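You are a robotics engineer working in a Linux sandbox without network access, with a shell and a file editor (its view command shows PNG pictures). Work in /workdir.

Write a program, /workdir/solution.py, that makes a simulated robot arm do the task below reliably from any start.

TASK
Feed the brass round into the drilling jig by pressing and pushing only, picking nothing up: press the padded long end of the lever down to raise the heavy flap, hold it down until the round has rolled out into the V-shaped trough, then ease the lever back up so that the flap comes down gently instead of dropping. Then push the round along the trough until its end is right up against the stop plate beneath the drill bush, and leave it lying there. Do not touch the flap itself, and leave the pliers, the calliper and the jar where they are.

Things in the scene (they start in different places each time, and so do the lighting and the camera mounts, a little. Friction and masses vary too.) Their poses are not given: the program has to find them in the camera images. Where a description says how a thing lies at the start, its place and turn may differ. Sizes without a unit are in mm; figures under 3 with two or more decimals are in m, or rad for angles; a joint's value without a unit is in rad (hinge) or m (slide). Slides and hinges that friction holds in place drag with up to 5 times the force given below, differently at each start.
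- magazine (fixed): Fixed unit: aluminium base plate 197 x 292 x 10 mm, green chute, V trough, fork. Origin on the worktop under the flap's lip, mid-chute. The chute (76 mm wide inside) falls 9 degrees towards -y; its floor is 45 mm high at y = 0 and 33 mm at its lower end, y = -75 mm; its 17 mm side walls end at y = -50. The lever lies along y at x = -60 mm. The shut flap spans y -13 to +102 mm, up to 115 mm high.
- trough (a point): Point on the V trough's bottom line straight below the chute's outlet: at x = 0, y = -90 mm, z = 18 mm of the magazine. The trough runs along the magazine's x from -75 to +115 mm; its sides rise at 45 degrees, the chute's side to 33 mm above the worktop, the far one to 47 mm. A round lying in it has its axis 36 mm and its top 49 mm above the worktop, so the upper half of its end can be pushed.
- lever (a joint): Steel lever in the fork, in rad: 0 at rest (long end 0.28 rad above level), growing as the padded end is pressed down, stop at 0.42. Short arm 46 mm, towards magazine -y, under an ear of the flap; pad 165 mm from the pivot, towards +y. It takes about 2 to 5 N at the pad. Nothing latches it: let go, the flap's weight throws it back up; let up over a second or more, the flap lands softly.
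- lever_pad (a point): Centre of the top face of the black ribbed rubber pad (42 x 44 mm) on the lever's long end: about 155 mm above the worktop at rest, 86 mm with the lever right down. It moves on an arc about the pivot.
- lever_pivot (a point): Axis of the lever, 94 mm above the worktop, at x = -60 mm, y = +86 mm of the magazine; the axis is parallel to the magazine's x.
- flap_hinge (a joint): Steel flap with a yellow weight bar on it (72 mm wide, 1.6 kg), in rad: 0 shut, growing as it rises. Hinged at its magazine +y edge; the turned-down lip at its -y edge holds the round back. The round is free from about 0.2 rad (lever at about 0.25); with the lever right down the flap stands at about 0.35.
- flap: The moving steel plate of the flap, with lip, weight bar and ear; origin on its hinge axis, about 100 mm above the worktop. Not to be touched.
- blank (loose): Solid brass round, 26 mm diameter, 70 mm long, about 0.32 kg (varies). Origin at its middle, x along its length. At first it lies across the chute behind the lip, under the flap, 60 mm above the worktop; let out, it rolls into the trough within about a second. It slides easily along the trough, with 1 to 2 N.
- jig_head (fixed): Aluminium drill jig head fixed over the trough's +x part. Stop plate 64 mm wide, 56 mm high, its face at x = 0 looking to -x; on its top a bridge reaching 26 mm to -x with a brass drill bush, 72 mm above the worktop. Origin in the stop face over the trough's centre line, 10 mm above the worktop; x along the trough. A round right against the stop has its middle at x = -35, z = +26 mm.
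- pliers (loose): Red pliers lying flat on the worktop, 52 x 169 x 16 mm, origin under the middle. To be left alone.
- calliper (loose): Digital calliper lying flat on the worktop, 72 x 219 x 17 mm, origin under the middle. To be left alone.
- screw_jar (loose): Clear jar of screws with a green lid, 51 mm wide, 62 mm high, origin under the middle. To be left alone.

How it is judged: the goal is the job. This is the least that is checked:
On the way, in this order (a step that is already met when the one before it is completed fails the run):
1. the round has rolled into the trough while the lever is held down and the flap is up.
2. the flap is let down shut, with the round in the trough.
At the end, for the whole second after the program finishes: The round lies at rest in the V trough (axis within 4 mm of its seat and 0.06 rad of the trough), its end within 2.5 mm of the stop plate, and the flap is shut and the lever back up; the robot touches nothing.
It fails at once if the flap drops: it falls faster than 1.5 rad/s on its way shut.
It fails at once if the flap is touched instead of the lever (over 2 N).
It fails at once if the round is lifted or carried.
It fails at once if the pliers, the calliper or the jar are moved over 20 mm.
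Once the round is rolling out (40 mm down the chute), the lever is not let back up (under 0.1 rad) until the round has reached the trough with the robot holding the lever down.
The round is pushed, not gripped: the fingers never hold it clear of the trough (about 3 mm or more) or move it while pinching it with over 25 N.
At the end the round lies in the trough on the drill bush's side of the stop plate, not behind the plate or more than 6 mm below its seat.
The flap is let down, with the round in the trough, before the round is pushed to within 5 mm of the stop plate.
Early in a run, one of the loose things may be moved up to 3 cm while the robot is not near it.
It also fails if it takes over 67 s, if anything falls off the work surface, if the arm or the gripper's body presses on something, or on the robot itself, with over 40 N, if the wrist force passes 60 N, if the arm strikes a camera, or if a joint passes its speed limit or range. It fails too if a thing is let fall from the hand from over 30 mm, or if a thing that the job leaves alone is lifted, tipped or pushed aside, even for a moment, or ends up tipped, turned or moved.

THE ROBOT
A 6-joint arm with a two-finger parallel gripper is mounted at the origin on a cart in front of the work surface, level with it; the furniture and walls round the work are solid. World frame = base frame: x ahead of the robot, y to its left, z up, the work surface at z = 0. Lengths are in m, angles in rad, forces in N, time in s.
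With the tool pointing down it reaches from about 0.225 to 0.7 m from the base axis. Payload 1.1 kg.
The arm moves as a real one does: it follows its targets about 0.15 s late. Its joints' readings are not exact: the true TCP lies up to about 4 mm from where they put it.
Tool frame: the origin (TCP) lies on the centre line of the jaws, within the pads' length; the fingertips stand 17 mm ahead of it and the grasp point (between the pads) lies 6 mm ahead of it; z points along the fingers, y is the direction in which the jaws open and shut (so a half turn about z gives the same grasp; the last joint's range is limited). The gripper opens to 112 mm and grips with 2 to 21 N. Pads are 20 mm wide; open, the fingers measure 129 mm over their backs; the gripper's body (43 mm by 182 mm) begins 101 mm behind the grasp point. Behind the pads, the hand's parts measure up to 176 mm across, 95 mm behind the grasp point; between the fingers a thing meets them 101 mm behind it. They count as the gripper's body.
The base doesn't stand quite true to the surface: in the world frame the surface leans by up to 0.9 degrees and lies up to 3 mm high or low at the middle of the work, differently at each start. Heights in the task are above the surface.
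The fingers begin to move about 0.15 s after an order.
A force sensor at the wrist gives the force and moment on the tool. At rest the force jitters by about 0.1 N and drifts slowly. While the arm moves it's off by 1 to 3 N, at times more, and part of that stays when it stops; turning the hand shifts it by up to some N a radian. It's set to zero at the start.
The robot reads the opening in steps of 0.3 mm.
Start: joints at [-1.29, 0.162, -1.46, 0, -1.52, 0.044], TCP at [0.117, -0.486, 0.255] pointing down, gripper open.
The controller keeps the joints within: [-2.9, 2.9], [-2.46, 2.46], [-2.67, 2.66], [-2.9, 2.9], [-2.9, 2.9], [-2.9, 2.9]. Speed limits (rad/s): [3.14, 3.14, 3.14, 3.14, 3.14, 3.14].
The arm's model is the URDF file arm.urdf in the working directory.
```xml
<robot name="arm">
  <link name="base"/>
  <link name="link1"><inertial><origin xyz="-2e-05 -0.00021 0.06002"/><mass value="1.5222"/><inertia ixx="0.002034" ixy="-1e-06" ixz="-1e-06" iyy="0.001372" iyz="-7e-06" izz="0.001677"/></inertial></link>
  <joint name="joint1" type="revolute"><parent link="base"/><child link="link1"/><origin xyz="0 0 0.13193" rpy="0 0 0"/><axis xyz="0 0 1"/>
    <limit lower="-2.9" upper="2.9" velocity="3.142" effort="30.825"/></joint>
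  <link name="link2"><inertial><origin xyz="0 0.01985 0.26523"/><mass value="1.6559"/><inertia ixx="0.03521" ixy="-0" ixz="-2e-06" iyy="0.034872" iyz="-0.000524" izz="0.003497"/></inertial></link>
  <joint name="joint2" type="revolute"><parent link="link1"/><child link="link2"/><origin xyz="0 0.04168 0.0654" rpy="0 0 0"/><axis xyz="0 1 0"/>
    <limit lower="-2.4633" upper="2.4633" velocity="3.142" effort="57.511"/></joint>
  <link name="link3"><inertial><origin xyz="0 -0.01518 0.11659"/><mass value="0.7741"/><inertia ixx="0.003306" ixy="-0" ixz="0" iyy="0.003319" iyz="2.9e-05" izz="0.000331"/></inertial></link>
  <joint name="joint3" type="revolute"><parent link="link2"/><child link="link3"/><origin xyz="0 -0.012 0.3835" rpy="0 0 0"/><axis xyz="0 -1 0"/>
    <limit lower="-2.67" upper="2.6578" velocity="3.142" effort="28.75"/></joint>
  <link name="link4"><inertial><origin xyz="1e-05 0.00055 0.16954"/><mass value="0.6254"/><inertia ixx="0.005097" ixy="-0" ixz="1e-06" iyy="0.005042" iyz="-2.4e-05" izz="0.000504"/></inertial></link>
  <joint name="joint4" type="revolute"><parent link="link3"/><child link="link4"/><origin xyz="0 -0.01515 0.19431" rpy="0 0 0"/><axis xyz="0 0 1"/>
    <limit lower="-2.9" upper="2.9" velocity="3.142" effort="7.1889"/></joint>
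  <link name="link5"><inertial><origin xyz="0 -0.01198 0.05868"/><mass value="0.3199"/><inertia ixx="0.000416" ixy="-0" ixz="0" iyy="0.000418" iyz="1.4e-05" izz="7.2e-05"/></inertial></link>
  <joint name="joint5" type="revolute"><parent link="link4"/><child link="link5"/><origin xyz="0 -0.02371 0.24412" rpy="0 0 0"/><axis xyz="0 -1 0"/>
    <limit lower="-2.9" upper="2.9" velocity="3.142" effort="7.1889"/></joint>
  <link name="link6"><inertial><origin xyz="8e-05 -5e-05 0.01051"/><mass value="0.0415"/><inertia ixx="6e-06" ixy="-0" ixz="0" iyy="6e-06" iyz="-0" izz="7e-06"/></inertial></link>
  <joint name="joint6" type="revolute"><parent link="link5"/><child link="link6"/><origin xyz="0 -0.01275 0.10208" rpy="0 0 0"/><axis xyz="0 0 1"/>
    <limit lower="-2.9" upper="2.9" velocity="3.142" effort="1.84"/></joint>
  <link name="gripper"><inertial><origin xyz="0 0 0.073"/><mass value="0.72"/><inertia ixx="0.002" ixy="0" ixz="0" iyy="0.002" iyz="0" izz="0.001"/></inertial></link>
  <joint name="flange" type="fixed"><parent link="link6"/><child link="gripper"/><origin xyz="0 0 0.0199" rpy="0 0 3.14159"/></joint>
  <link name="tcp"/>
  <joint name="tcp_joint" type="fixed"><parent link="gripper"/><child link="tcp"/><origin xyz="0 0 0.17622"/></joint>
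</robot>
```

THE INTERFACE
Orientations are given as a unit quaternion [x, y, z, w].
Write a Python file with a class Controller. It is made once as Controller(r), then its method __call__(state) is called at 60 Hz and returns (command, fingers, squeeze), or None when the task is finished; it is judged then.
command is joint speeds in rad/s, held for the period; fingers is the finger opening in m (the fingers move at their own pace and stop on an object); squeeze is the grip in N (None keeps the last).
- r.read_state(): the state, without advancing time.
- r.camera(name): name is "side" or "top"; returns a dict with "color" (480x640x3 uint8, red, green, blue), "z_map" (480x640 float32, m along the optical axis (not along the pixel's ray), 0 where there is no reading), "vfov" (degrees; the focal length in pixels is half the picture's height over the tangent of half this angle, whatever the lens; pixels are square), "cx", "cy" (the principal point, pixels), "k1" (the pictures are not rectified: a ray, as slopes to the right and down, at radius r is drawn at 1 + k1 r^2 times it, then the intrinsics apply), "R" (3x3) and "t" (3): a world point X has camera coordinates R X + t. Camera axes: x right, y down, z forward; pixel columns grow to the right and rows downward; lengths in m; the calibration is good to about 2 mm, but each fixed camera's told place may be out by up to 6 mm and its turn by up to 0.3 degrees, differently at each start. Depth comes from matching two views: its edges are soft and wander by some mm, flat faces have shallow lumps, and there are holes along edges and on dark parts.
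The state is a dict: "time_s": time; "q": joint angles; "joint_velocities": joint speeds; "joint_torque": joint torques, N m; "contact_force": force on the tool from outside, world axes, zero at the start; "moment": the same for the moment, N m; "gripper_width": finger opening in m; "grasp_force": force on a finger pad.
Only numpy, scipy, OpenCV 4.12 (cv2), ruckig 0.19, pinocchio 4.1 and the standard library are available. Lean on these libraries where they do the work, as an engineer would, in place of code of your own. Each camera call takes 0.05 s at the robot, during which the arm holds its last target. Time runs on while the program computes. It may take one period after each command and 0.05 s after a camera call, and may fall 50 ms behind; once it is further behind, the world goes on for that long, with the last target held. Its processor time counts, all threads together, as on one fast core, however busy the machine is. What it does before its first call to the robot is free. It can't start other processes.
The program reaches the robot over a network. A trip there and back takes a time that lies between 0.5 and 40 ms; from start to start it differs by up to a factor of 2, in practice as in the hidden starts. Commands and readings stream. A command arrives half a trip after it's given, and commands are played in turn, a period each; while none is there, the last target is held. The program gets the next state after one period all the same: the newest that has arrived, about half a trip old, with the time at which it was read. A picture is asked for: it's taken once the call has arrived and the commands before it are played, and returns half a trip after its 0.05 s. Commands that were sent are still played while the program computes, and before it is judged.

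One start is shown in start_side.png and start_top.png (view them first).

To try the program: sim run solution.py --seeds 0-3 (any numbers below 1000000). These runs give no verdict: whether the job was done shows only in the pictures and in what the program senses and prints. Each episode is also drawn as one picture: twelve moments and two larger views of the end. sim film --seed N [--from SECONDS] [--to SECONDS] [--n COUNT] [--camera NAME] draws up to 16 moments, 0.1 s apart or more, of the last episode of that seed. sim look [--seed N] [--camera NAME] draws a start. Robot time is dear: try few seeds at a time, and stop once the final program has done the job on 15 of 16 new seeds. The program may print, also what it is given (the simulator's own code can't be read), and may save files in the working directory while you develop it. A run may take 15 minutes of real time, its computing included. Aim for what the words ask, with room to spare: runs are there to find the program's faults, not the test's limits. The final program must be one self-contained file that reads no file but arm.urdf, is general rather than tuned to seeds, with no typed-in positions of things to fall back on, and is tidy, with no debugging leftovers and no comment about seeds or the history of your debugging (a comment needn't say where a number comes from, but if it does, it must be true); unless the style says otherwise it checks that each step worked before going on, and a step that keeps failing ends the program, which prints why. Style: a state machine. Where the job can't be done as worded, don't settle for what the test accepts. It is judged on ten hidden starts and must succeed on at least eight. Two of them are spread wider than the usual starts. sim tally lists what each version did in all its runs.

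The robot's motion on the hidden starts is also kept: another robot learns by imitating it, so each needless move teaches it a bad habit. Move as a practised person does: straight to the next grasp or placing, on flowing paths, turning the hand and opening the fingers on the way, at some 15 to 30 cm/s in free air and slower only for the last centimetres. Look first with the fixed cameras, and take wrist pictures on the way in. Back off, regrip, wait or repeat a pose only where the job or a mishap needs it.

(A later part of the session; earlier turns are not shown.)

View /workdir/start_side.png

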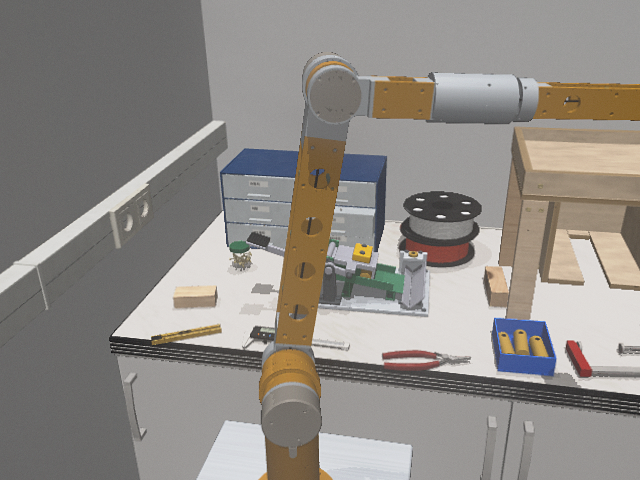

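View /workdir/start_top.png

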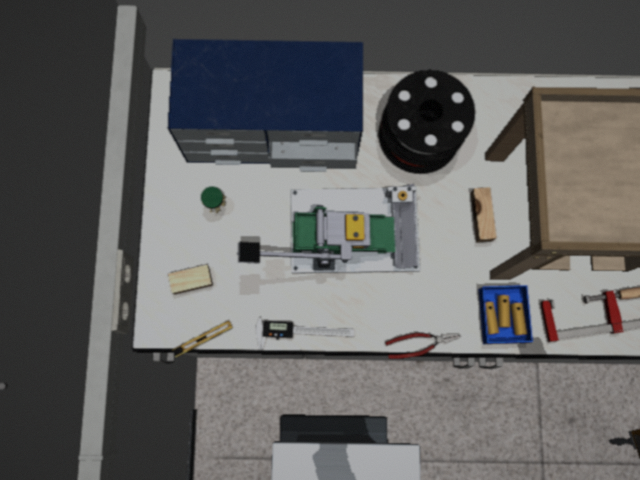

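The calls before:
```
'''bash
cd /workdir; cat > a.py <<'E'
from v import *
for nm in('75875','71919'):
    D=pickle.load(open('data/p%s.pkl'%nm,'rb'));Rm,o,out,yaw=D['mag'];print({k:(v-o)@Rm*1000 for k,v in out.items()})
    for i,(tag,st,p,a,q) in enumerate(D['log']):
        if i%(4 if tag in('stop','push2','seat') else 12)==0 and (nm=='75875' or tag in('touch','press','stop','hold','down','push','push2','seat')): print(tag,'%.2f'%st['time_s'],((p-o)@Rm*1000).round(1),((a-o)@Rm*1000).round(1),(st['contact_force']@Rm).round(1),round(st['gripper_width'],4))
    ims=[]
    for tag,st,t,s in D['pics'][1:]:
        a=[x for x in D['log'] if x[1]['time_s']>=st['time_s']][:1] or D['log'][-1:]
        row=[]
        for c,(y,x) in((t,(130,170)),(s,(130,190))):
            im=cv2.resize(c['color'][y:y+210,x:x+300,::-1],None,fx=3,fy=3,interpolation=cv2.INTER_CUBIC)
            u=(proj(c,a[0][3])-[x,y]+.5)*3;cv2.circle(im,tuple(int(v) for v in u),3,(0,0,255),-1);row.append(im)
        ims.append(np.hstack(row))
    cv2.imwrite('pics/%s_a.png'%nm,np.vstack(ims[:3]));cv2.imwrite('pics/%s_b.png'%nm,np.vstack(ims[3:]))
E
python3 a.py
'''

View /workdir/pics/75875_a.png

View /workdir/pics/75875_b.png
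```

```text
{'bush': array([ 79.065 , -89.9027,  72.0014]), 'bar': array([  0.,  21., 113.]), 'pad': array([-60.2278, 240.56  , 154.9986])}
go 0.00 [-349.7 -483.   235.7] [-349.7 -483.   235.7] [0. 0. 0.] 0.1115
go 0.31 [-347.5 -477.4  235.3] [-349.7 -483.   235.8] [-0.2 -0.2 -0.1] 0.1093
go 0.51 [-341.5 -462.5  234.3] [-348.7 -479.2  238.2] [-0.2  0.1 -0.1] 0.085
go 0.71 [-331.7 -438.   233.2] [-341.  -462.   238.4] [-0.9 -0.7  0.3] 0.0582
go 0.91 [-317.9 -403.5  232.1] [-329.7 -435.5  237.6] [ 0.1 -0.7 -0.8] 0.0314
go 1.11 [-300.1 -359.1  231.3] [-314.8 -399.4  236.7] [ 0.4  0.3 -0.2] 0.0048
go 1.31 [-278.4 -305.1  231.1] [-295.7 -353.6  236.1] [-1.3 -0.  -0.6] 0.0005
go 1.51 [-253.6 -243.1  231.3] [-273. -298.  236.] [ 1.6  0.4 -0.6] 0.0005
go 1.71 [-226.4 -175.2  231.6] [-248.5 -234.1  236.1] [ 1.7  0.5 -0.3] 0.0005
go 1.91 [-198.1 -104.5  231.8] [-220.5 -165.9  236.5] [ 2.  -0.6  0.3] 0.0005
go 2.11 [-170.   -34.3  231.3] [-193.8  -93.2  235.3] [1.6 0.7 0.4] 0.0005
go 2.31 [-143.4   32.1  229.8] [-166.4  -24.2  234.9] [1.4 1.  1.5] 0.0005
go 2.51 [-119.6   91.4  226.7] [-140.4   41.   233.4] [ 1.3 -1.2 -0.9] 0.0005
go 2.71 [-99.7 141.2 222.1] [-115.9   99.5  230.4] [ 2.1  0.7 -0.9] 0.0005
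go 2.91 [-84.  180.2 215.8] [-96.8 148.  225.6] [ 3.4 -0.7 -0.2] 0.0005
go 3.11 [-72.9 208.1 208.4] [-82.2 185.5 219.2] [3.6 0.9 0. ] 0.0005
go 3.31 [-65.8 225.8 200.2] [-71.2 211.8 211.8] [ 3.9 -1.  -0.1] 0.0005
go 3.51 [-62.  235.3 192.3] [-62.9 227.5 203.7] [ 3.7 -0.1 -0.5] 0.0005
go 3.71 [-60.4 239.2 185.6] [-58.5 235.4 195.9] [ 3.5 -1.   0.1] 0.0005
go 3.91 [-60.  240.2 181.1] [-56.6 238.9 190.4] [ 3.8 -0.5 -0.2] 0.0005
above 4.11 [-60.  240.2 179.7] [-56.1 239.8 187.3] [ 3.8 -0.6  0.3] 0.0005
above 4.31 [-60.  240.2 179.7] [-56.4 239.7 185.2] [ 3.8 -0.6 -0.2] 0.0005
above 4.51 [-60.  240.2 179.7] [-56.5 239.7 184.7] [ 3.7 -0.8 -0.1] 0.0005
touch 4.83 [-60.  240.2 178.7] [-56.4 239.8 184.6] [ 3.5 -0.7 -0. ] 0.0005
touch 5.03 [-60.  240.2 173.8] [-56.4 239.8 182.8] [ 3.6 -0.7 -0. ] 0.0005
touch 5.22 [-60.  240.2 166.6] [-56.4 239.8 177.2] [ 4.1 -1.1  0.3] 0.0005
touch 5.42 [-60.  240.2 159.6] [-56.3 239.8 170. ] [ 3.4 -0.7 -0. ] 0.0005
touch 5.62 [-60.  240.2 155.2] [-56.3 239.8 163.4] [ 3.3 -0.5  0.2] 0.0005
press 5.83 [-60.  240.6 153.8] [-56.2 239.9 160.4] [ 3.3 -1.   1.4] 0.0005
press 6.03 [-60.  242.4 148.8] [-56.1 240.2 159.5] [ 1.8 -1.7  4.9] 0.0005
press 6.22 [-60.  245.1 140.5] [-56.1 242.4 153.4] [ 1.2 -2.8  4.8] 0.0005
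press 6.42 [-60.  247.7 130.3] [-56.1 245.4 143.9] [ 1.  -2.2  4.4] 0.0005
press 6.62 [-60.  249.7 119.7] [-56.1 248.1 133.3] [ 1.1 -1.8  5. ] 0.0005
press 6.83 [-60.  250.9 110.3] [-56.1 250.  122.7] [ 1.8 -1.7  4.9] 0.0005
press 7.03 [-60.  251.5 103.7] [-56.1 251.2 113.9] [ 1.3 -1.7  5.1] 0.0005
stop 7.22 [-60.  251.6 101.4] [-55.9 251.7 108.2] [ 1.2 -1.1  5.4] 0.0005
stop 7.29 [-60.  251.6 101.4] [-55.8 251.8 107.2] [ 1.3 -1.2  5.1] 0.0005
stop 7.36 [-60.  251.6 101.2] [-55.8 251.9 106.8] [ 1.5 -1.4  5.4] 0.0005
stop 7.42 [-60.  251.6 101. ] [-55.8 251.9 106.6] [ 1.2 -1.3  5.3] 0.0005
stop 7.49 [-60.  251.6 100.7] [-55.8 251.9 106.4] [ 1.3 -1.3  5.6] 0.0005
stop 7.56 [-60.  251.6 100.4] [-55.8 251.9 106.2] [ 1.5 -1.3  5.5] 0.0005
stop 7.62 [-60.  251.6 100. ] [-55.8 251.9 105.9] [ 1.3 -1.3  5.2] 0.0005
stop 7.69 [-60.  251.7  99.5] [-55.8 252.  105.6] [ 1.4 -1.1  5.6] 0.0005
stop 7.76 [-60.  251.7  98.9] [-55.8 252.  105.3] [ 1.4 -1.1  5.5] 0.0005
stop 7.83 [-60.  251.7  98.4] [-55.8 252.  104.8] [ 1.4 -1.1  5.4] 0.0005
stop 7.89 [-60.  251.7  97.7] [-55.8 252.  104.3] [ 1.5 -1.1  5.7] 0.0005
stop 7.96 [-60.  251.7  97. ] [-55.8 252.1 103.8] [ 1.2 -1.2  5.6] 0.0005
stop 8.03 [-60.  251.7  96.3] [-55.7 252.1 103.1] [ 1.3 -1.3  5.5] 0.0005
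stop 8.09 [-60.  251.7  95.5] [-55.7 252.1 102.5] [ 1.2 -1.   5.8] 0.0005
stop 8.16 [-60.  251.7  94.7] [-55.7 252.2 101.8] [ 1.1 -1.3  5.7] 0.0005
stop 8.22 [-60.  251.7  93.9] [-55.7 252.2 101. ] [ 1.1 -1.2  6. ] 0.0005
stop 8.29 [-60.  251.7  93.1] [-55.7 252.2 100.3] [ 1.3 -1.2  5.6] 0.0005
stop 8.36 [-60.  251.7  92.2] [-55.7 252.2  99.5] [ 1.1 -1.8  5.9] 0.0005
stop 8.43 [-60.  251.7  91.3] [-55.7 252.3  98.6] [ 1.1 -1.4  5.9] 0.0005
stop 8.49 [-60.  251.7  90.4] [-55.7 252.3  97.8] [ 1.2 -1.2  5.9] 0.0005
stop 8.56 [-60.  251.7  89.5] [-55.7 252.3  96.9] [ 1.3 -1.2  5.8] 0.0005
stop 8.62 [-60.  251.7  88.5] [-55.7 252.3  96. ] [ 1.3 -1.7  5.4] 0.0005
stop 8.69 [-60.  251.6  87.6] [-55.7 252.3  95.1] [ 1.1 -1.3  5.7] 0.0005
stop 8.76 [-60.  251.6  86.6] [-55.7 252.3  94.1] [ 1.6 -0.9  5.7] 0.0005
stop 8.82 [-60.  251.5  85.7] [-55.7 252.3  93.2] [ 1.1 -1.   5.3] 0.0005
stop 8.89 [-60.  251.5  84.8] [-55.7 252.3  92.3] [ 1.1 -1.4  5.7] 0.0005
stop 8.96 [-60.  251.4  83.9] [-55.7 252.3  91.3] [ 1.2 -1.6  5.8] 0.0005
stop 9.03 [-60.  251.4  83. ] [-55.7 252.2  90.4] [ 1.1 -1.5  6. ] 0.0005
stop 9.09 [-60.  251.3  82.1] [-55.7 252.2  89.5] [ 0.9 -1.7  6. ] 0.0005
stop 9.16 [-60.  251.3  81.2] [-55.7 252.2  89. ] [ 0.8 -1.5  7.3] 0.0005
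stop 9.22 [-60.  251.2  80.4] [-55.6 252.2  88.9] [-0.  -2.1  8.8] 0.0005
stop 9.29 [-60.  251.1  79.6] [-55.6 252.2  88.8] [-0.4 -2.2 10.3] 0.0005
hold 9.43 [-60.  251.1  79.2] [-55.6 252.2  88.7] [-1.8 -2.7 13.2] 0.0005
hold 9.62 [-60.  251.1  79.2] [-55.6 252.2  88.6] [-2.2 -2.9 14.2] 0.0005
hold 9.82 [-60.  251.1  79.2] [-55.6 252.2  88.6] [-2.3 -3.1 14. ] 0.0005
hold 10.03 [-60.  251.1  79.2] [-55.6 252.2  88.6] [-2.4 -3.1 13.9] 0.0005
ease 10.34 [-60.  251.2  80.9] [-55.6 252.2  88.6] [-2.3 -3.1 14.1] 0.0005
ease 10.54 [-60.  251.5  85.6] [-55.6 252.2  88.7] [-0.7 -2.2 12.8] 0.0005
ease 10.74 [-60.  251.7  92.7] [-55.8 252.2  89.1] [ 3.4 -0.4  4.2] 0.0005
ease 10.94 [-60.  251.6 101.8] [-55.9 252.3  94.8] [ 3.9 -0.   2.1] 0.0005
ease 11.14 [-60.  250.8 112. ] [-55.9 251.9 106.8] [ 3.1 -1.   2.7] 0.0005
ease 11.34 [-60.  249.2 123. ] [-55.9 250.8 118.3] [ 3.6 -0.5  2. ] 0.0005
ease 11.54 [-60.  246.9 133.9] [-55.9 249.  129.6] [ 4.1 -0.9  1.8] 0.0005
ease 11.74 [-60.  243.9 144.3] [-56.  246.4 140.6] [ 4.5 -1.4  2.5] 0.0005
ease 11.94 [-60.  240.7 153.5] [-56.  243.4 150.8] [ 4.7 -0.2  2.4] 0.0005
ease 12.14 [-60.  237.6 161. ] [-56.  240.2 159.8] [ 4.5 -0.1  2.4] 0.0005
ease 12.34 [-60.  235.1 166.5] [-58.3 235.5 164.5] [ 3.6 -0.3  0.3] 0.0005
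ease 12.54 [-60.  233.6 169.4] [-57.1 233.9 171. ] [ 3.7 -0.3  0.3] 0.0005
over 12.74 [-60.  233.4 170.6] [-56.8 232.9 174. ] [ 3.7 -0.7  0.4] 0.0005
over 12.94 [-60.  231.9 176.7] [-56.7 232.7 176.2] [ 3.7 -0.8  0. ] 0.0005
over 13.14 [-60.2 223.6 186.9] [-56.6 230.3 183.2] [ 3.9 -1.   0.2] 0.0005
over 13.34 [-60.5 202.4 198.3] [-56.5 220.  193.9] [ 3.9 -0.5  0.1] 0.0005
over 13.54 [-61.1 165.4 207.6] [-54.3 197.  207. ] [3.4 0.8 0.1] 0.0005
over 13.74 [-61.8 114.7 211.3] [-57.  156.  214.6] [ 2.5 -0.3  0.7] 0.0005
over 13.94 [-62.7  57.2 206.5] [-58.3 103.4 217. ] [ 2.4 -0.8  0.4] 0.0005
over 14.14 [-63.6   2.  191.8] [-59.4  45.8 210.7] [3.5 0.3 0. ] 0.0005
over 14.34 [-64.3 -42.5 167.8] [-60.2  -8.7 194.3] [ 3.6 -0.6  0.7] 0.0005
over 14.54 [-64.7 -71.5 137.7] [-60.9 -52.7 171.3] [ 3.8 -1.5  0.3] 0.0005
over 14.74 [-64.9 -85.6 107.4] [-61.3 -79.4 141.2] [ 3.5 -1.5  0.1] 0.0005
over 14.94 [-65.  -89.7  84.1] [-61.4 -91.9 111.8] [ 3.  -1.5  0.1] 0.0005
over 15.14 [-65. -90.  75.] [-61.3 -94.   88.7] [ 2.7 -0.6 -0.2] 0.0005
hover 15.34 [-65. -90.  75.] [-61.2 -92.3  80.5] [ 3.4 -0.9 -0.2] 0.0005
hover 15.54 [-65. -90.  75.] [-60.9 -91.3  79.7] [ 3.5 -0.9  0.2] 0.0005
down 15.86 [-65.  -89.   74.3] [-61.1 -91.4  79.4] [ 3.7 -0.7  0.1] 0.0005
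down 16.06 [-65.  -89.   69.7] [-61.1 -91.4  78. ] [ 4.  -0.8  0.3] 0.0005
down 16.26 [-65.  -89.   62.2] [-61.1 -91.4  72.7] [ 3.8 -0.8  0.2] 0.0005
down 16.46 [-65.  -89.   53.8] [-61.1 -91.5  65. ] [ 3.5 -1.1  0.5] 0.0005
down 16.66 [-65.  -89.   46.3] [-61.1 -91.5  56.7] [ 3.4 -0.6  0.4] 0.0005
down 16.86 [-65.  -89.   41.7] [-61.  -91.6  49.7] [ 4.  -0.9  0.4] 0.0005
in 17.06 [-65. -89.  41.] [-61.  -91.6  45.8] [ 3.8 -0.8  0.5] 0.0005
in 17.26 [-65. -89.  41.] [-60.8 -91.4  45.4] [ 3.7 -0.7  0.4] 0.0005
push 17.57 [-64.4 -89.   41. ] [-60.8 -91.3  45.3] [ 3.5 -0.9  0.2] 0.0005
push 17.77 [-59.8 -89.   41. ] [-61.3 -91.1  43.8] [ 3.2 -0.5 -0.1] 0.0005
push 17.98 [-52. -89.  41.] [-55.6 -91.2  44.2] [ 3.1 -0.3  0.6] 0.0005
push 18.18 [-42.5 -89.   41. ] [-46.6 -91.3  45. ] [ 3.5 -1.  -0.4] 0.0005
push 18.38 [-32.6 -89.   41. ] [-37.6 -91.3  44.7] [ 2.8 -0.4  0.7] 0.0005
push 18.57 [-23.8 -89.   41. ] [-27.4 -91.4  45. ] [ 2.2 -0.7  0.2] 0.0005
push 18.77 [-17.4 -89.   41. ] [-18.7 -91.5  45.3] [ 2.8 -0.8  0.2] 0.0005
push 18.98 [-15. -89.  41.] [-13.  -91.5  45.4] [ 2.6 -1.1 -0.4] 0.0005
push2 19.04 [-15. -89.  41.] [-11.9 -91.5  45.4] [ 2.6 -1.1 -0.2] 0.0005
push2 19.11 [-14.8 -89.   41. ] [-11.4 -91.5  45.5] [ 2.8 -1.1 -0. ] 0.0005
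push2 19.18 [-14.6 -89.   41. ] [-11.2 -91.5  45.5] [ 2.6 -0.7 -0. ] 0.0005
push2 19.24 [-14.4 -89.   41. ] [-11.  -91.5  45.5] [ 2.4 -0.7 -0. ] 0.0005
push2 19.31 [-14. -89.  41.] [-10.8 -91.5  45.5] [ 2.5 -0.8 -0.2] 0.0005
push2 19.38 [-13.6 -89.   41. ] [-10.5 -91.5  45.5] [ 2.4 -0.9 -0.4] 0.0005
push2 19.44 [-13.1 -89.   41. ] [-10.2 -91.5  45.5] [ 2.5 -0.7 -0.3] 0.0005
push2 19.51 [-12.6 -89.   41. ] [ -9.8 -91.5  45.5] [ 2.7 -0.9 -0.1] 0.0005
push2 19.57 [-12. -89.  41.] [ -9.3 -91.5  45.5] [ 2.8 -0.7 -0.1] 0.0005
push2 19.64 [-11.3 -89.   41. ] [ -8.8 -91.5  45.5] [ 2.5 -0.4  0. ] 0.0005
push2 19.71 [-10.6 -89.   41. ] [ -8.2 -91.5  45.5] [ 2.5 -0.8  0.1] 0.0005
push2 19.77 [ -9.8 -89.   41. ] [ -7.6 -91.5  45.5] [ 2.5 -0.7  0. ] 0.0005
push2 19.84 [ -9. -89.  41.] [ -6.9 -91.5  45.5] [ 2.5 -0.9 -0.3] 0.0005
push2 19.91 [ -8.1 -89.   41. ] [ -6.1 -91.5  45.5] [ 2.5 -0.9 -0.1] 0.0005
push2 19.98 [ -7.2 -89.   41. ] [ -5.3 -91.5  45.5] [ 2.6 -1.1 -0.1] 0.0005
push2 20.04 [ -6.2 -89.   41. ] [ -4.5 -91.5  45.5] [ 2.4 -0.8  0. ] 0.0005
push2 20.11 [ -5.2 -89.   41. ] [ -3.6 -91.5  45.5] [ 3.  -1.  -0.1] 0.0005
push2 20.18 [ -4.2 -89.   41. ] [ -2.7 -91.5  45.5] [ 2.7 -0.9  0.2] 0.0005
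push2 20.24 [ -3.1 -89.   41. ] [ -1.7 -91.5  45.5] [ 2.3 -0.9 -0.1] 0.0005
push2 20.31 [ -2. -89.  41.] [ -0.7 -91.5  45.5] [ 2.5 -0.6 -0.3] 0.0005
push2 20.38 [ -0.9 -89.   41. ] [  0.4 -91.5  45.5] [ 2.8 -1.  -0.1] 0.0005
push2 20.44 [  0.2 -89.   41. ] [  1.4 -91.5  45.5] [ 2.7 -0.6  0. ] 0.0005
push2 20.51 [  1.4 -89.   41. ] [  2.5 -91.5  45.5] [ 2.6 -0.9 -0.3] 0.0005
push2 20.57 [  2.6 -89.   41. ] [  3.7 -91.5  45.5] [ 2.9 -0.8 -0.1] 0.0005
push2 20.64 [  3.8 -89.   41. ] [  4.8 -91.5  45.5] [ 2.9 -1.1 -0.3] 0.0005
push2 20.71 [  5. -89.  41.] [  6.  -91.5  45.5] [ 2.8 -0.7 -0.6] 0.0005
push2 20.77 [  6.3 -89.   41. ] [  7.2 -91.5  45.5] [ 2.3 -1.  -0. ] 0.0005
push2 20.84 [  7.5 -89.   41. ] [  8.4 -91.5  45.6] [ 2.6 -0.9  0.1] 0.0005
push2 20.91 [  8.8 -89.   41. ] [  9.5 -91.5  45.6] [ 2.  -1.  -0.1] 0.0005
push2 20.98 [ 10. -89.  41.] [  9.5 -91.5  45.5] [ 0.1 -0.7  1.4] 0.0005
push2 21.04 [ 11.2 -89.   41. ] [  9.5 -91.5  45.1] [-2.  -0.5  2.1] 0.0005
push2 21.11 [ 12.5 -89.   41. ] [  9.6 -91.7  44.5] [-2.9 -0.2  2.9] 0.0005
seat 21.18 [ 12.5 -89.   41. ] [  9.6 -92.   44. ] [-4.4 -0.2  3.3] 0.0005
seat 21.24 [ 12.5 -89.   41. ] [  9.5 -92.2  43.6] [-5.   0.   3.7] 0.0005
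seat 21.31 [ 12.5 -89.   41. ] [  9.5 -92.3  43.4] [-5.8  0.1  3.5] 0.0005
seat 21.38 [ 12.5 -89.   41. ] [  9.5 -92.3  43.4] [-5.9  0.1  4.2] 0.0005
seat 21.44 [ 12.5 -89.   41. ] [  9.5 -92.3  43.4] [-5.9  0.2  4.2] 0.0005
seat 21.51 [ 12.5 -89.   41. ] [  9.5 -92.3  43.4] [-6.   0.3  4. ] 0.0005
seat 21.57 [ 12.5 -89.   41. ] [  9.5 -92.3  43.4] [-5.8  0.3  4. ] 0.0005
seat 21.64 [ 12.5 -89.   41. ] [  9.5 -92.3  43.4] [-5.9  0.2  3.9] 0.0005
seat 21.71 [ 12.5 -89.   41. ] [  9.5 -92.3  43.4] [-5.9  0.2  3.9] 0.0005
out 21.89 [ 11.7 -89.   41. ] [  9.5 -92.3  43.4] [-6.   0.3  3.8] 0.0005
out 22.09 [  3.7 -89.   41.4] [  9.5 -92.3  43.4] [-4.   0.   2.8] 0.0005
out 22.29 [ -4.2 -89.   47.4] [  9.2 -92.3  46.2] [ 3.6 -0.6  0.2] 0.0005
out 22.49 [ -7.2 -89.   69.5] [  0.6 -89.3  55.9] [ 1.8 -0.8 -0.1] 0.0005
out 22.69 [ -7.5 -89.  101.3] [ -5.5 -90.   78.4] [ 3.2 -1.   0.8] 0.0005
end 22.89 [ -7.5 -89.  111. ] [ -4.7 -90.1 107.9] [4.  0.4 0.7] 0.0005
end 23.09 [ -7.5 -89.  111. ] [ -4.7 -90.8 114.8] [ 3.6 -0.9  0.2] 0.0005
{'bush': array([ 60.9369, -90.4204,  72.0041]), 'bar': array([ -0.,  21., 113.]), 'pad': array([-59.6319, 240.7244, 154.9958])}
touch 4.84 [-60.  240.2 178.7] [-57.8 238.6 182.7] [ 0.2 -0.2 -0.2] 0.0005
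touch 5.04 [-60.  240.2 173.8] [-57.7 238.6 180.9] [ 0.5 -0.3 -0.4] 0.0005
touch 5.24 [-60.  240.2 166.6] [-57.7 238.7 175.4] [ 0.6 -0.7  0.1] 0.0005
touch 5.44 [-60.  240.2 159.6] [-57.7 238.7 168.1] [ 0.5 -0.4  0.2] 0.0005
touch 5.64 [-60.  240.2 155.2] [-57.7 238.8 161.6] [ 0.6 -0.6 -0.3] 0.0005
press 5.84 [-60.  240.6 153.8] [-57.7 238.9 159.6] [ 0.4 -0.   2.6] 0.0005
press 6.04 [-60.  242.4 148.8] [-57.5 239.3 158.2] [-1.6 -0.4  5.7] 0.0005
press 6.24 [-60.  245.1 140.5] [-57.5 241.4 152.6] [-2.   0.   5.9] 0.0005
press 6.44 [-60.  247.7 130.3] [-57.5 244.2 143.9] [-1.4 -0.1  5.2] 0.0005
press 6.64 [-60.  249.7 119.7] [-57.4 246.9 133.6] [-1.3  0.7  5.6] 0.0005
press 6.84 [-60.  250.9 110.3] [-57.4 248.9 123. ] [-1.6  0.4  4.6] 0.0005
press 7.04 [-60.  251.5 103.7] [-57.5 250.1 114. ] [-1.4 -0.3  5.3] 0.0005
stop 7.24 [-60.  251.6 101.4] [-57.4 250.6 108.3] [-0.9  0.3  5.5] 0.0005
stop 7.31 [-60.  251.6 101.4] [-57.3 250.7 107.3] [-1.5 -0.   5.4] 0.0005
stop 7.38 [-60.  251.6 101.2] [-57.3 250.7 106.8] [-1.8  0.3  5.9] 0.0005
stop 7.44 [-60.  251.6 101. ] [-57.3 250.7 106.6] [-1.8  0.4  5.7] 0.0005
stop 7.51 [-60.  251.6 100.7] [-57.3 250.7 106.4] [-1.7  0.3  5.5] 0.0005
stop 7.58 [-60.  251.6 100.4] [-57.3 250.8 106.2] [-1.7  0.4  5.7] 0.0005
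stop 7.64 [-60.  251.6 100. ] [-57.3 250.8 105.9] [-1.8  0.2  5.8] 0.0005
stop 7.71 [-60.  251.7  99.5] [-57.3 250.8 105.6] [-1.7  0.3  6. ] 0.0005
stop 7.78 [-60.  251.7  98.9] [-57.3 250.8 105.2] [-1.7 -0.   5.7] 0.0005
stop 7.84 [-60.  251.7  98.4] [-57.3 250.8 104.8] [-1.8  0.2  5.9] 0.0005
stop 7.91 [-60.  251.7  97.7] [-57.3 250.9 104.3] [-1.7  0.3  6. ] 0.0005
stop 7.97 [-60.  251.7  97. ] [-57.2 250.9 103.7] [-1.7  0.6  5.7] 0.0005
stop 8.04 [-60.  251.7  96.3] [-57.2 250.9 103.1] [-1.7  0.4  6. ] 0.0005
stop 8.11 [-60.  251.7  95.5] [-57.2 251.  102.5] [-1.5  0.2  6.2] 0.0005
stop 8.18 [-60.  251.7  94.7] [-57.2 251.  101.7] [-1.6  0.2  5.7] 0.0005
stop 8.24 [-60.  251.7  93.9] [-57.2 251.  101. ] [-1.8  0.4  5.7] 0.0005
stop 8.31 [-60.  251.7  93.1] [-57.2 251.  100.2] [-1.8  0.4  6. ] 0.0005
stop 8.38 [-60.  251.7  92.2] [-57.2 251.   99.4] [-1.7  0.2  6. ] 0.0005
stop 8.44 [-60.  251.7  91.3] [-57.2 251.1  98.5] [-1.6  0.5  6. ] 0.0005
stop 8.51 [-60.  251.7  90.4] [-57.2 251.1  97.7] [-1.6  0.3  5.8] 0.0005
stop 8.57 [-60.  251.7  89.5] [-57.2 251.1  96.8] [-1.4  0.5  5.8] 0.0005
stop 8.64 [-60.  251.7  88.5] [-57.2 251.1  95.9] [-1.9  0.8  5.8] 0.0005
stop 8.71 [-60.  251.6  87.6] [-57.2 251.1  95. ] [-1.5  0.6  5.7] 0.0005
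stop 8.78 [-60.  251.6  86.6] [-57.2 251.1  94. ] [-1.8  0.8  5.8] 0.0005
stop 8.84 [-60.  251.5  85.7] [-57.2 251.1  93.1] [-1.9  0.6  5.8] 0.0005
stop 8.91 [-60.  251.5  84.8] [-57.2 251.   92.1] [-1.7  0.3  5.7] 0.0005
stop 8.97 [-60.  251.4  83.9] [-57.2 251.   91.2] [-1.3  0.3  7.4] 0.0005
stop 9.04 [-60.  251.4  83. ] [-57.2 251.   91.1] [-2.7  0.5  9. ] 0.0005
stop 9.11 [-60.  251.3  82.1] [-57.1 251.   91. ] [-3.5  0.4 10.5] 0.0005
hold 9.24 [-60.  251.3  81.6] [-57.1 251.   90.9] [-5.3 -0.  13.7] 0.0005
hold 9.44 [-60.  251.3  81.6] [-57.1 251.1  90.9] [-5.9 -0.1 14.9] 0.0005
hold 9.64 [-60.  251.3  81.6] [-57.1 251.   90.9] [-6.1 -0.  15. ] 0.0005
hold 9.84 [-60.  251.3  81.6] [-57.1 251.1  90.9] [-6.  -0.1 15. ] 0.0005
down 15.68 [-65.  -89.   74.3] [-63.3 -92.1  77.8] [ 0.7 -0.4 -0.2] 0.0005
down 15.88 [-65.  -89.   69.7] [-63.5 -92.   76.4] [ 0.6 -0.4 -0.2] 0.0005
down 16.08 [-65.  -89.   62.2] [-63.6 -92.   71.2] [ 0.1 -0.2 -1.2] 0.0005
down 16.28 [-65.  -89.   53.8] [-63.6 -92.1  63.4] [ 0.7 -0.6  0.3] 0.0005
down 16.48 [-65.  -89.   46.3] [-63.6 -92.1  55.1] [ 0.4 -0.4 -0.6] 0.0005
down 16.68 [-65.  -89.   41.7] [-63.6 -92.2  48.1] [ 0.5 -0.6 -0.4] 0.0005
push 17.41 [-64.4 -89.   41. ] [-63.4 -91.9  43.7] [ 0.4 -0.2 -0.1] 0.0005
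push 17.61 [-59.8 -89.   41. ] [-63.7 -91.3  42.2] [ 0.1 -0.  -0.2] 0.0005
push 17.81 [-52. -89.  41.] [-58.  -91.5  42.6] [ 0.3  0.1 -0. ] 0.0005
push 18.01 [-42.5 -89.   41. ] [-49.1 -91.8  43.4] [ 0.5 -0.7 -0.3] 0.0005
push 18.21 [-32.6 -89.   41. ] [-40.2 -92.2  43.2] [ 0.1 -0.5  0.2] 0.0005
push 18.41 [-23.8 -89.   41. ] [-30.1 -92.4  43.3] [-0.6 -0.2 -0.3] 0.0005
push 18.61 [-17.4 -89.   41. ] [-21.5 -92.5  43.5] [ 0.2  0.  -0.6] 0.0005
push 18.81 [-15. -89.  41.] [-15.7 -92.6  43.7] [-0.2 -0.2 -0.8] 0.0005
push2 18.88 [-15. -89.  41.] [-14.7 -92.6  43.7] [-0.2 -0.  -0.6] 0.0005
push2 18.94 [-14.8 -89.   41. ] [-14.1 -92.6  43.7] [-0.  -0.3 -0.3] 0.0005
push2 19.01 [-14.6 -89.   41. ] [-13.9 -92.6  43.7] [-0.3 -0.3 -0.6] 0.0005
push2 19.07 [-14.4 -89.   41. ] [-13.8 -92.6  43.7] [-0.2 -0.2 -0.6] 0.0005
push2 19.14 [-14. -89.  41.] [-13.6 -92.6  43.7] [-0.4 -0.4 -0.9] 0.0005
push2 19.21 [-13.6 -89.   41. ] [-13.2 -92.6  43.8] [-0.1 -0.5 -0.6] 0.0005
push2 19.27 [-13.1 -89.   41. ] [-12.8 -92.5  43.8] [-0.4 -0.5 -0.3] 0.0005
push2 19.34 [-12.6 -89.   41. ] [-12.3 -92.4  43.8] [-0.4 -0.8 -0.3] 0.0005
push2 19.41 [-12. -89.  41.] [-11.8 -92.3  43.9] [-0.4 -0.8 -0.3] 0.0005
push2 19.48 [-11.3 -89.   41. ] [-11.3 -92.2  43.9] [-0.2 -0.7 -0.4] 0.0005
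push2 19.54 [-10.6 -89.   41. ] [-10.7 -92.1  43.9] [-0.  -0.7 -0.4] 0.0005
push2 19.61 [ -9.8 -89.   41. ] [-10.1 -92.1  43.9] [-0.4 -0.6 -0.1] 0.0005
push2 19.68 [ -9. -89.  41.] [ -9.4 -92.   43.9] [-0.2 -0.4 -0.1] 0.0005
push2 19.74 [ -8.1 -89.   41. ] [ -8.6 -92.   43.9] [-0.2 -0.5  0. ] 0.0005
push2 19.81 [ -7.2 -89.   41. ] [ -7.8 -91.9  43.8] [ 0.1 -0.8  0.1] 0.0005
push2 19.88 [ -6.2 -89.   41. ] [ -7.  -91.9  43.8] [-0.1 -0.2  0. ] 0.0005
push2 19.94 [ -5.2 -89.   41. ] [ -6.8 -91.9  43.8] [-1.8 -0.3  1. ] 0.0005
push2 20.01 [ -4.2 -89.   41. ] [ -6.8 -91.9  43.5] [-3.   0.1  1.4] 0.0005
push2 20.07 [ -3.1 -89.   41. ] [ -6.8 -91.9  43.1] [-4.5  0.5  1.7] 0.0005
seat 20.14 [ -2.3 -89.   41. ] [ -6.8 -92.1  42.9] [-6.2  0.6  2.2] 0.0005
seat 20.21 [ -2.3 -89.   41. ] [ -6.8 -92.3  42.6] [-7.2  0.9  3. ] 0.0005
seat 20.27 [ -2.3 -89.   41. ] [ -6.8 -92.5  42.4] [-7.9  0.8  3.4] 0.0005
seat 20.34 [ -2.3 -89.   41. ] [ -6.8 -92.6  42.4] [-8.2  0.8  3.5] 0.0005
seat 20.41 [ -2.3 -89.   41. ] [ -6.8 -92.6  42.4] [-8.3  1.   3.7] 0.0005
seat 20.48 [ -2.3 -89.   41. ] [ -6.8 -92.6  42.4] [-8.3  0.8  3.5] 0.0005
seat 20.54 [ -2.3 -89.   41. ] [ -6.8 -92.6  42.4] [-8.1  0.9  3.6] 0.0005
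seat 20.61 [ -2.3 -89.   41. ] [ -6.8 -92.6  42.4] [-8.2  1.   3.8] 0.0005
seat 20.68 [ -2.3 -89.   41. ] [ -6.8 -92.6  42.4] [-8.3  0.9  3.7] 0.0005
```

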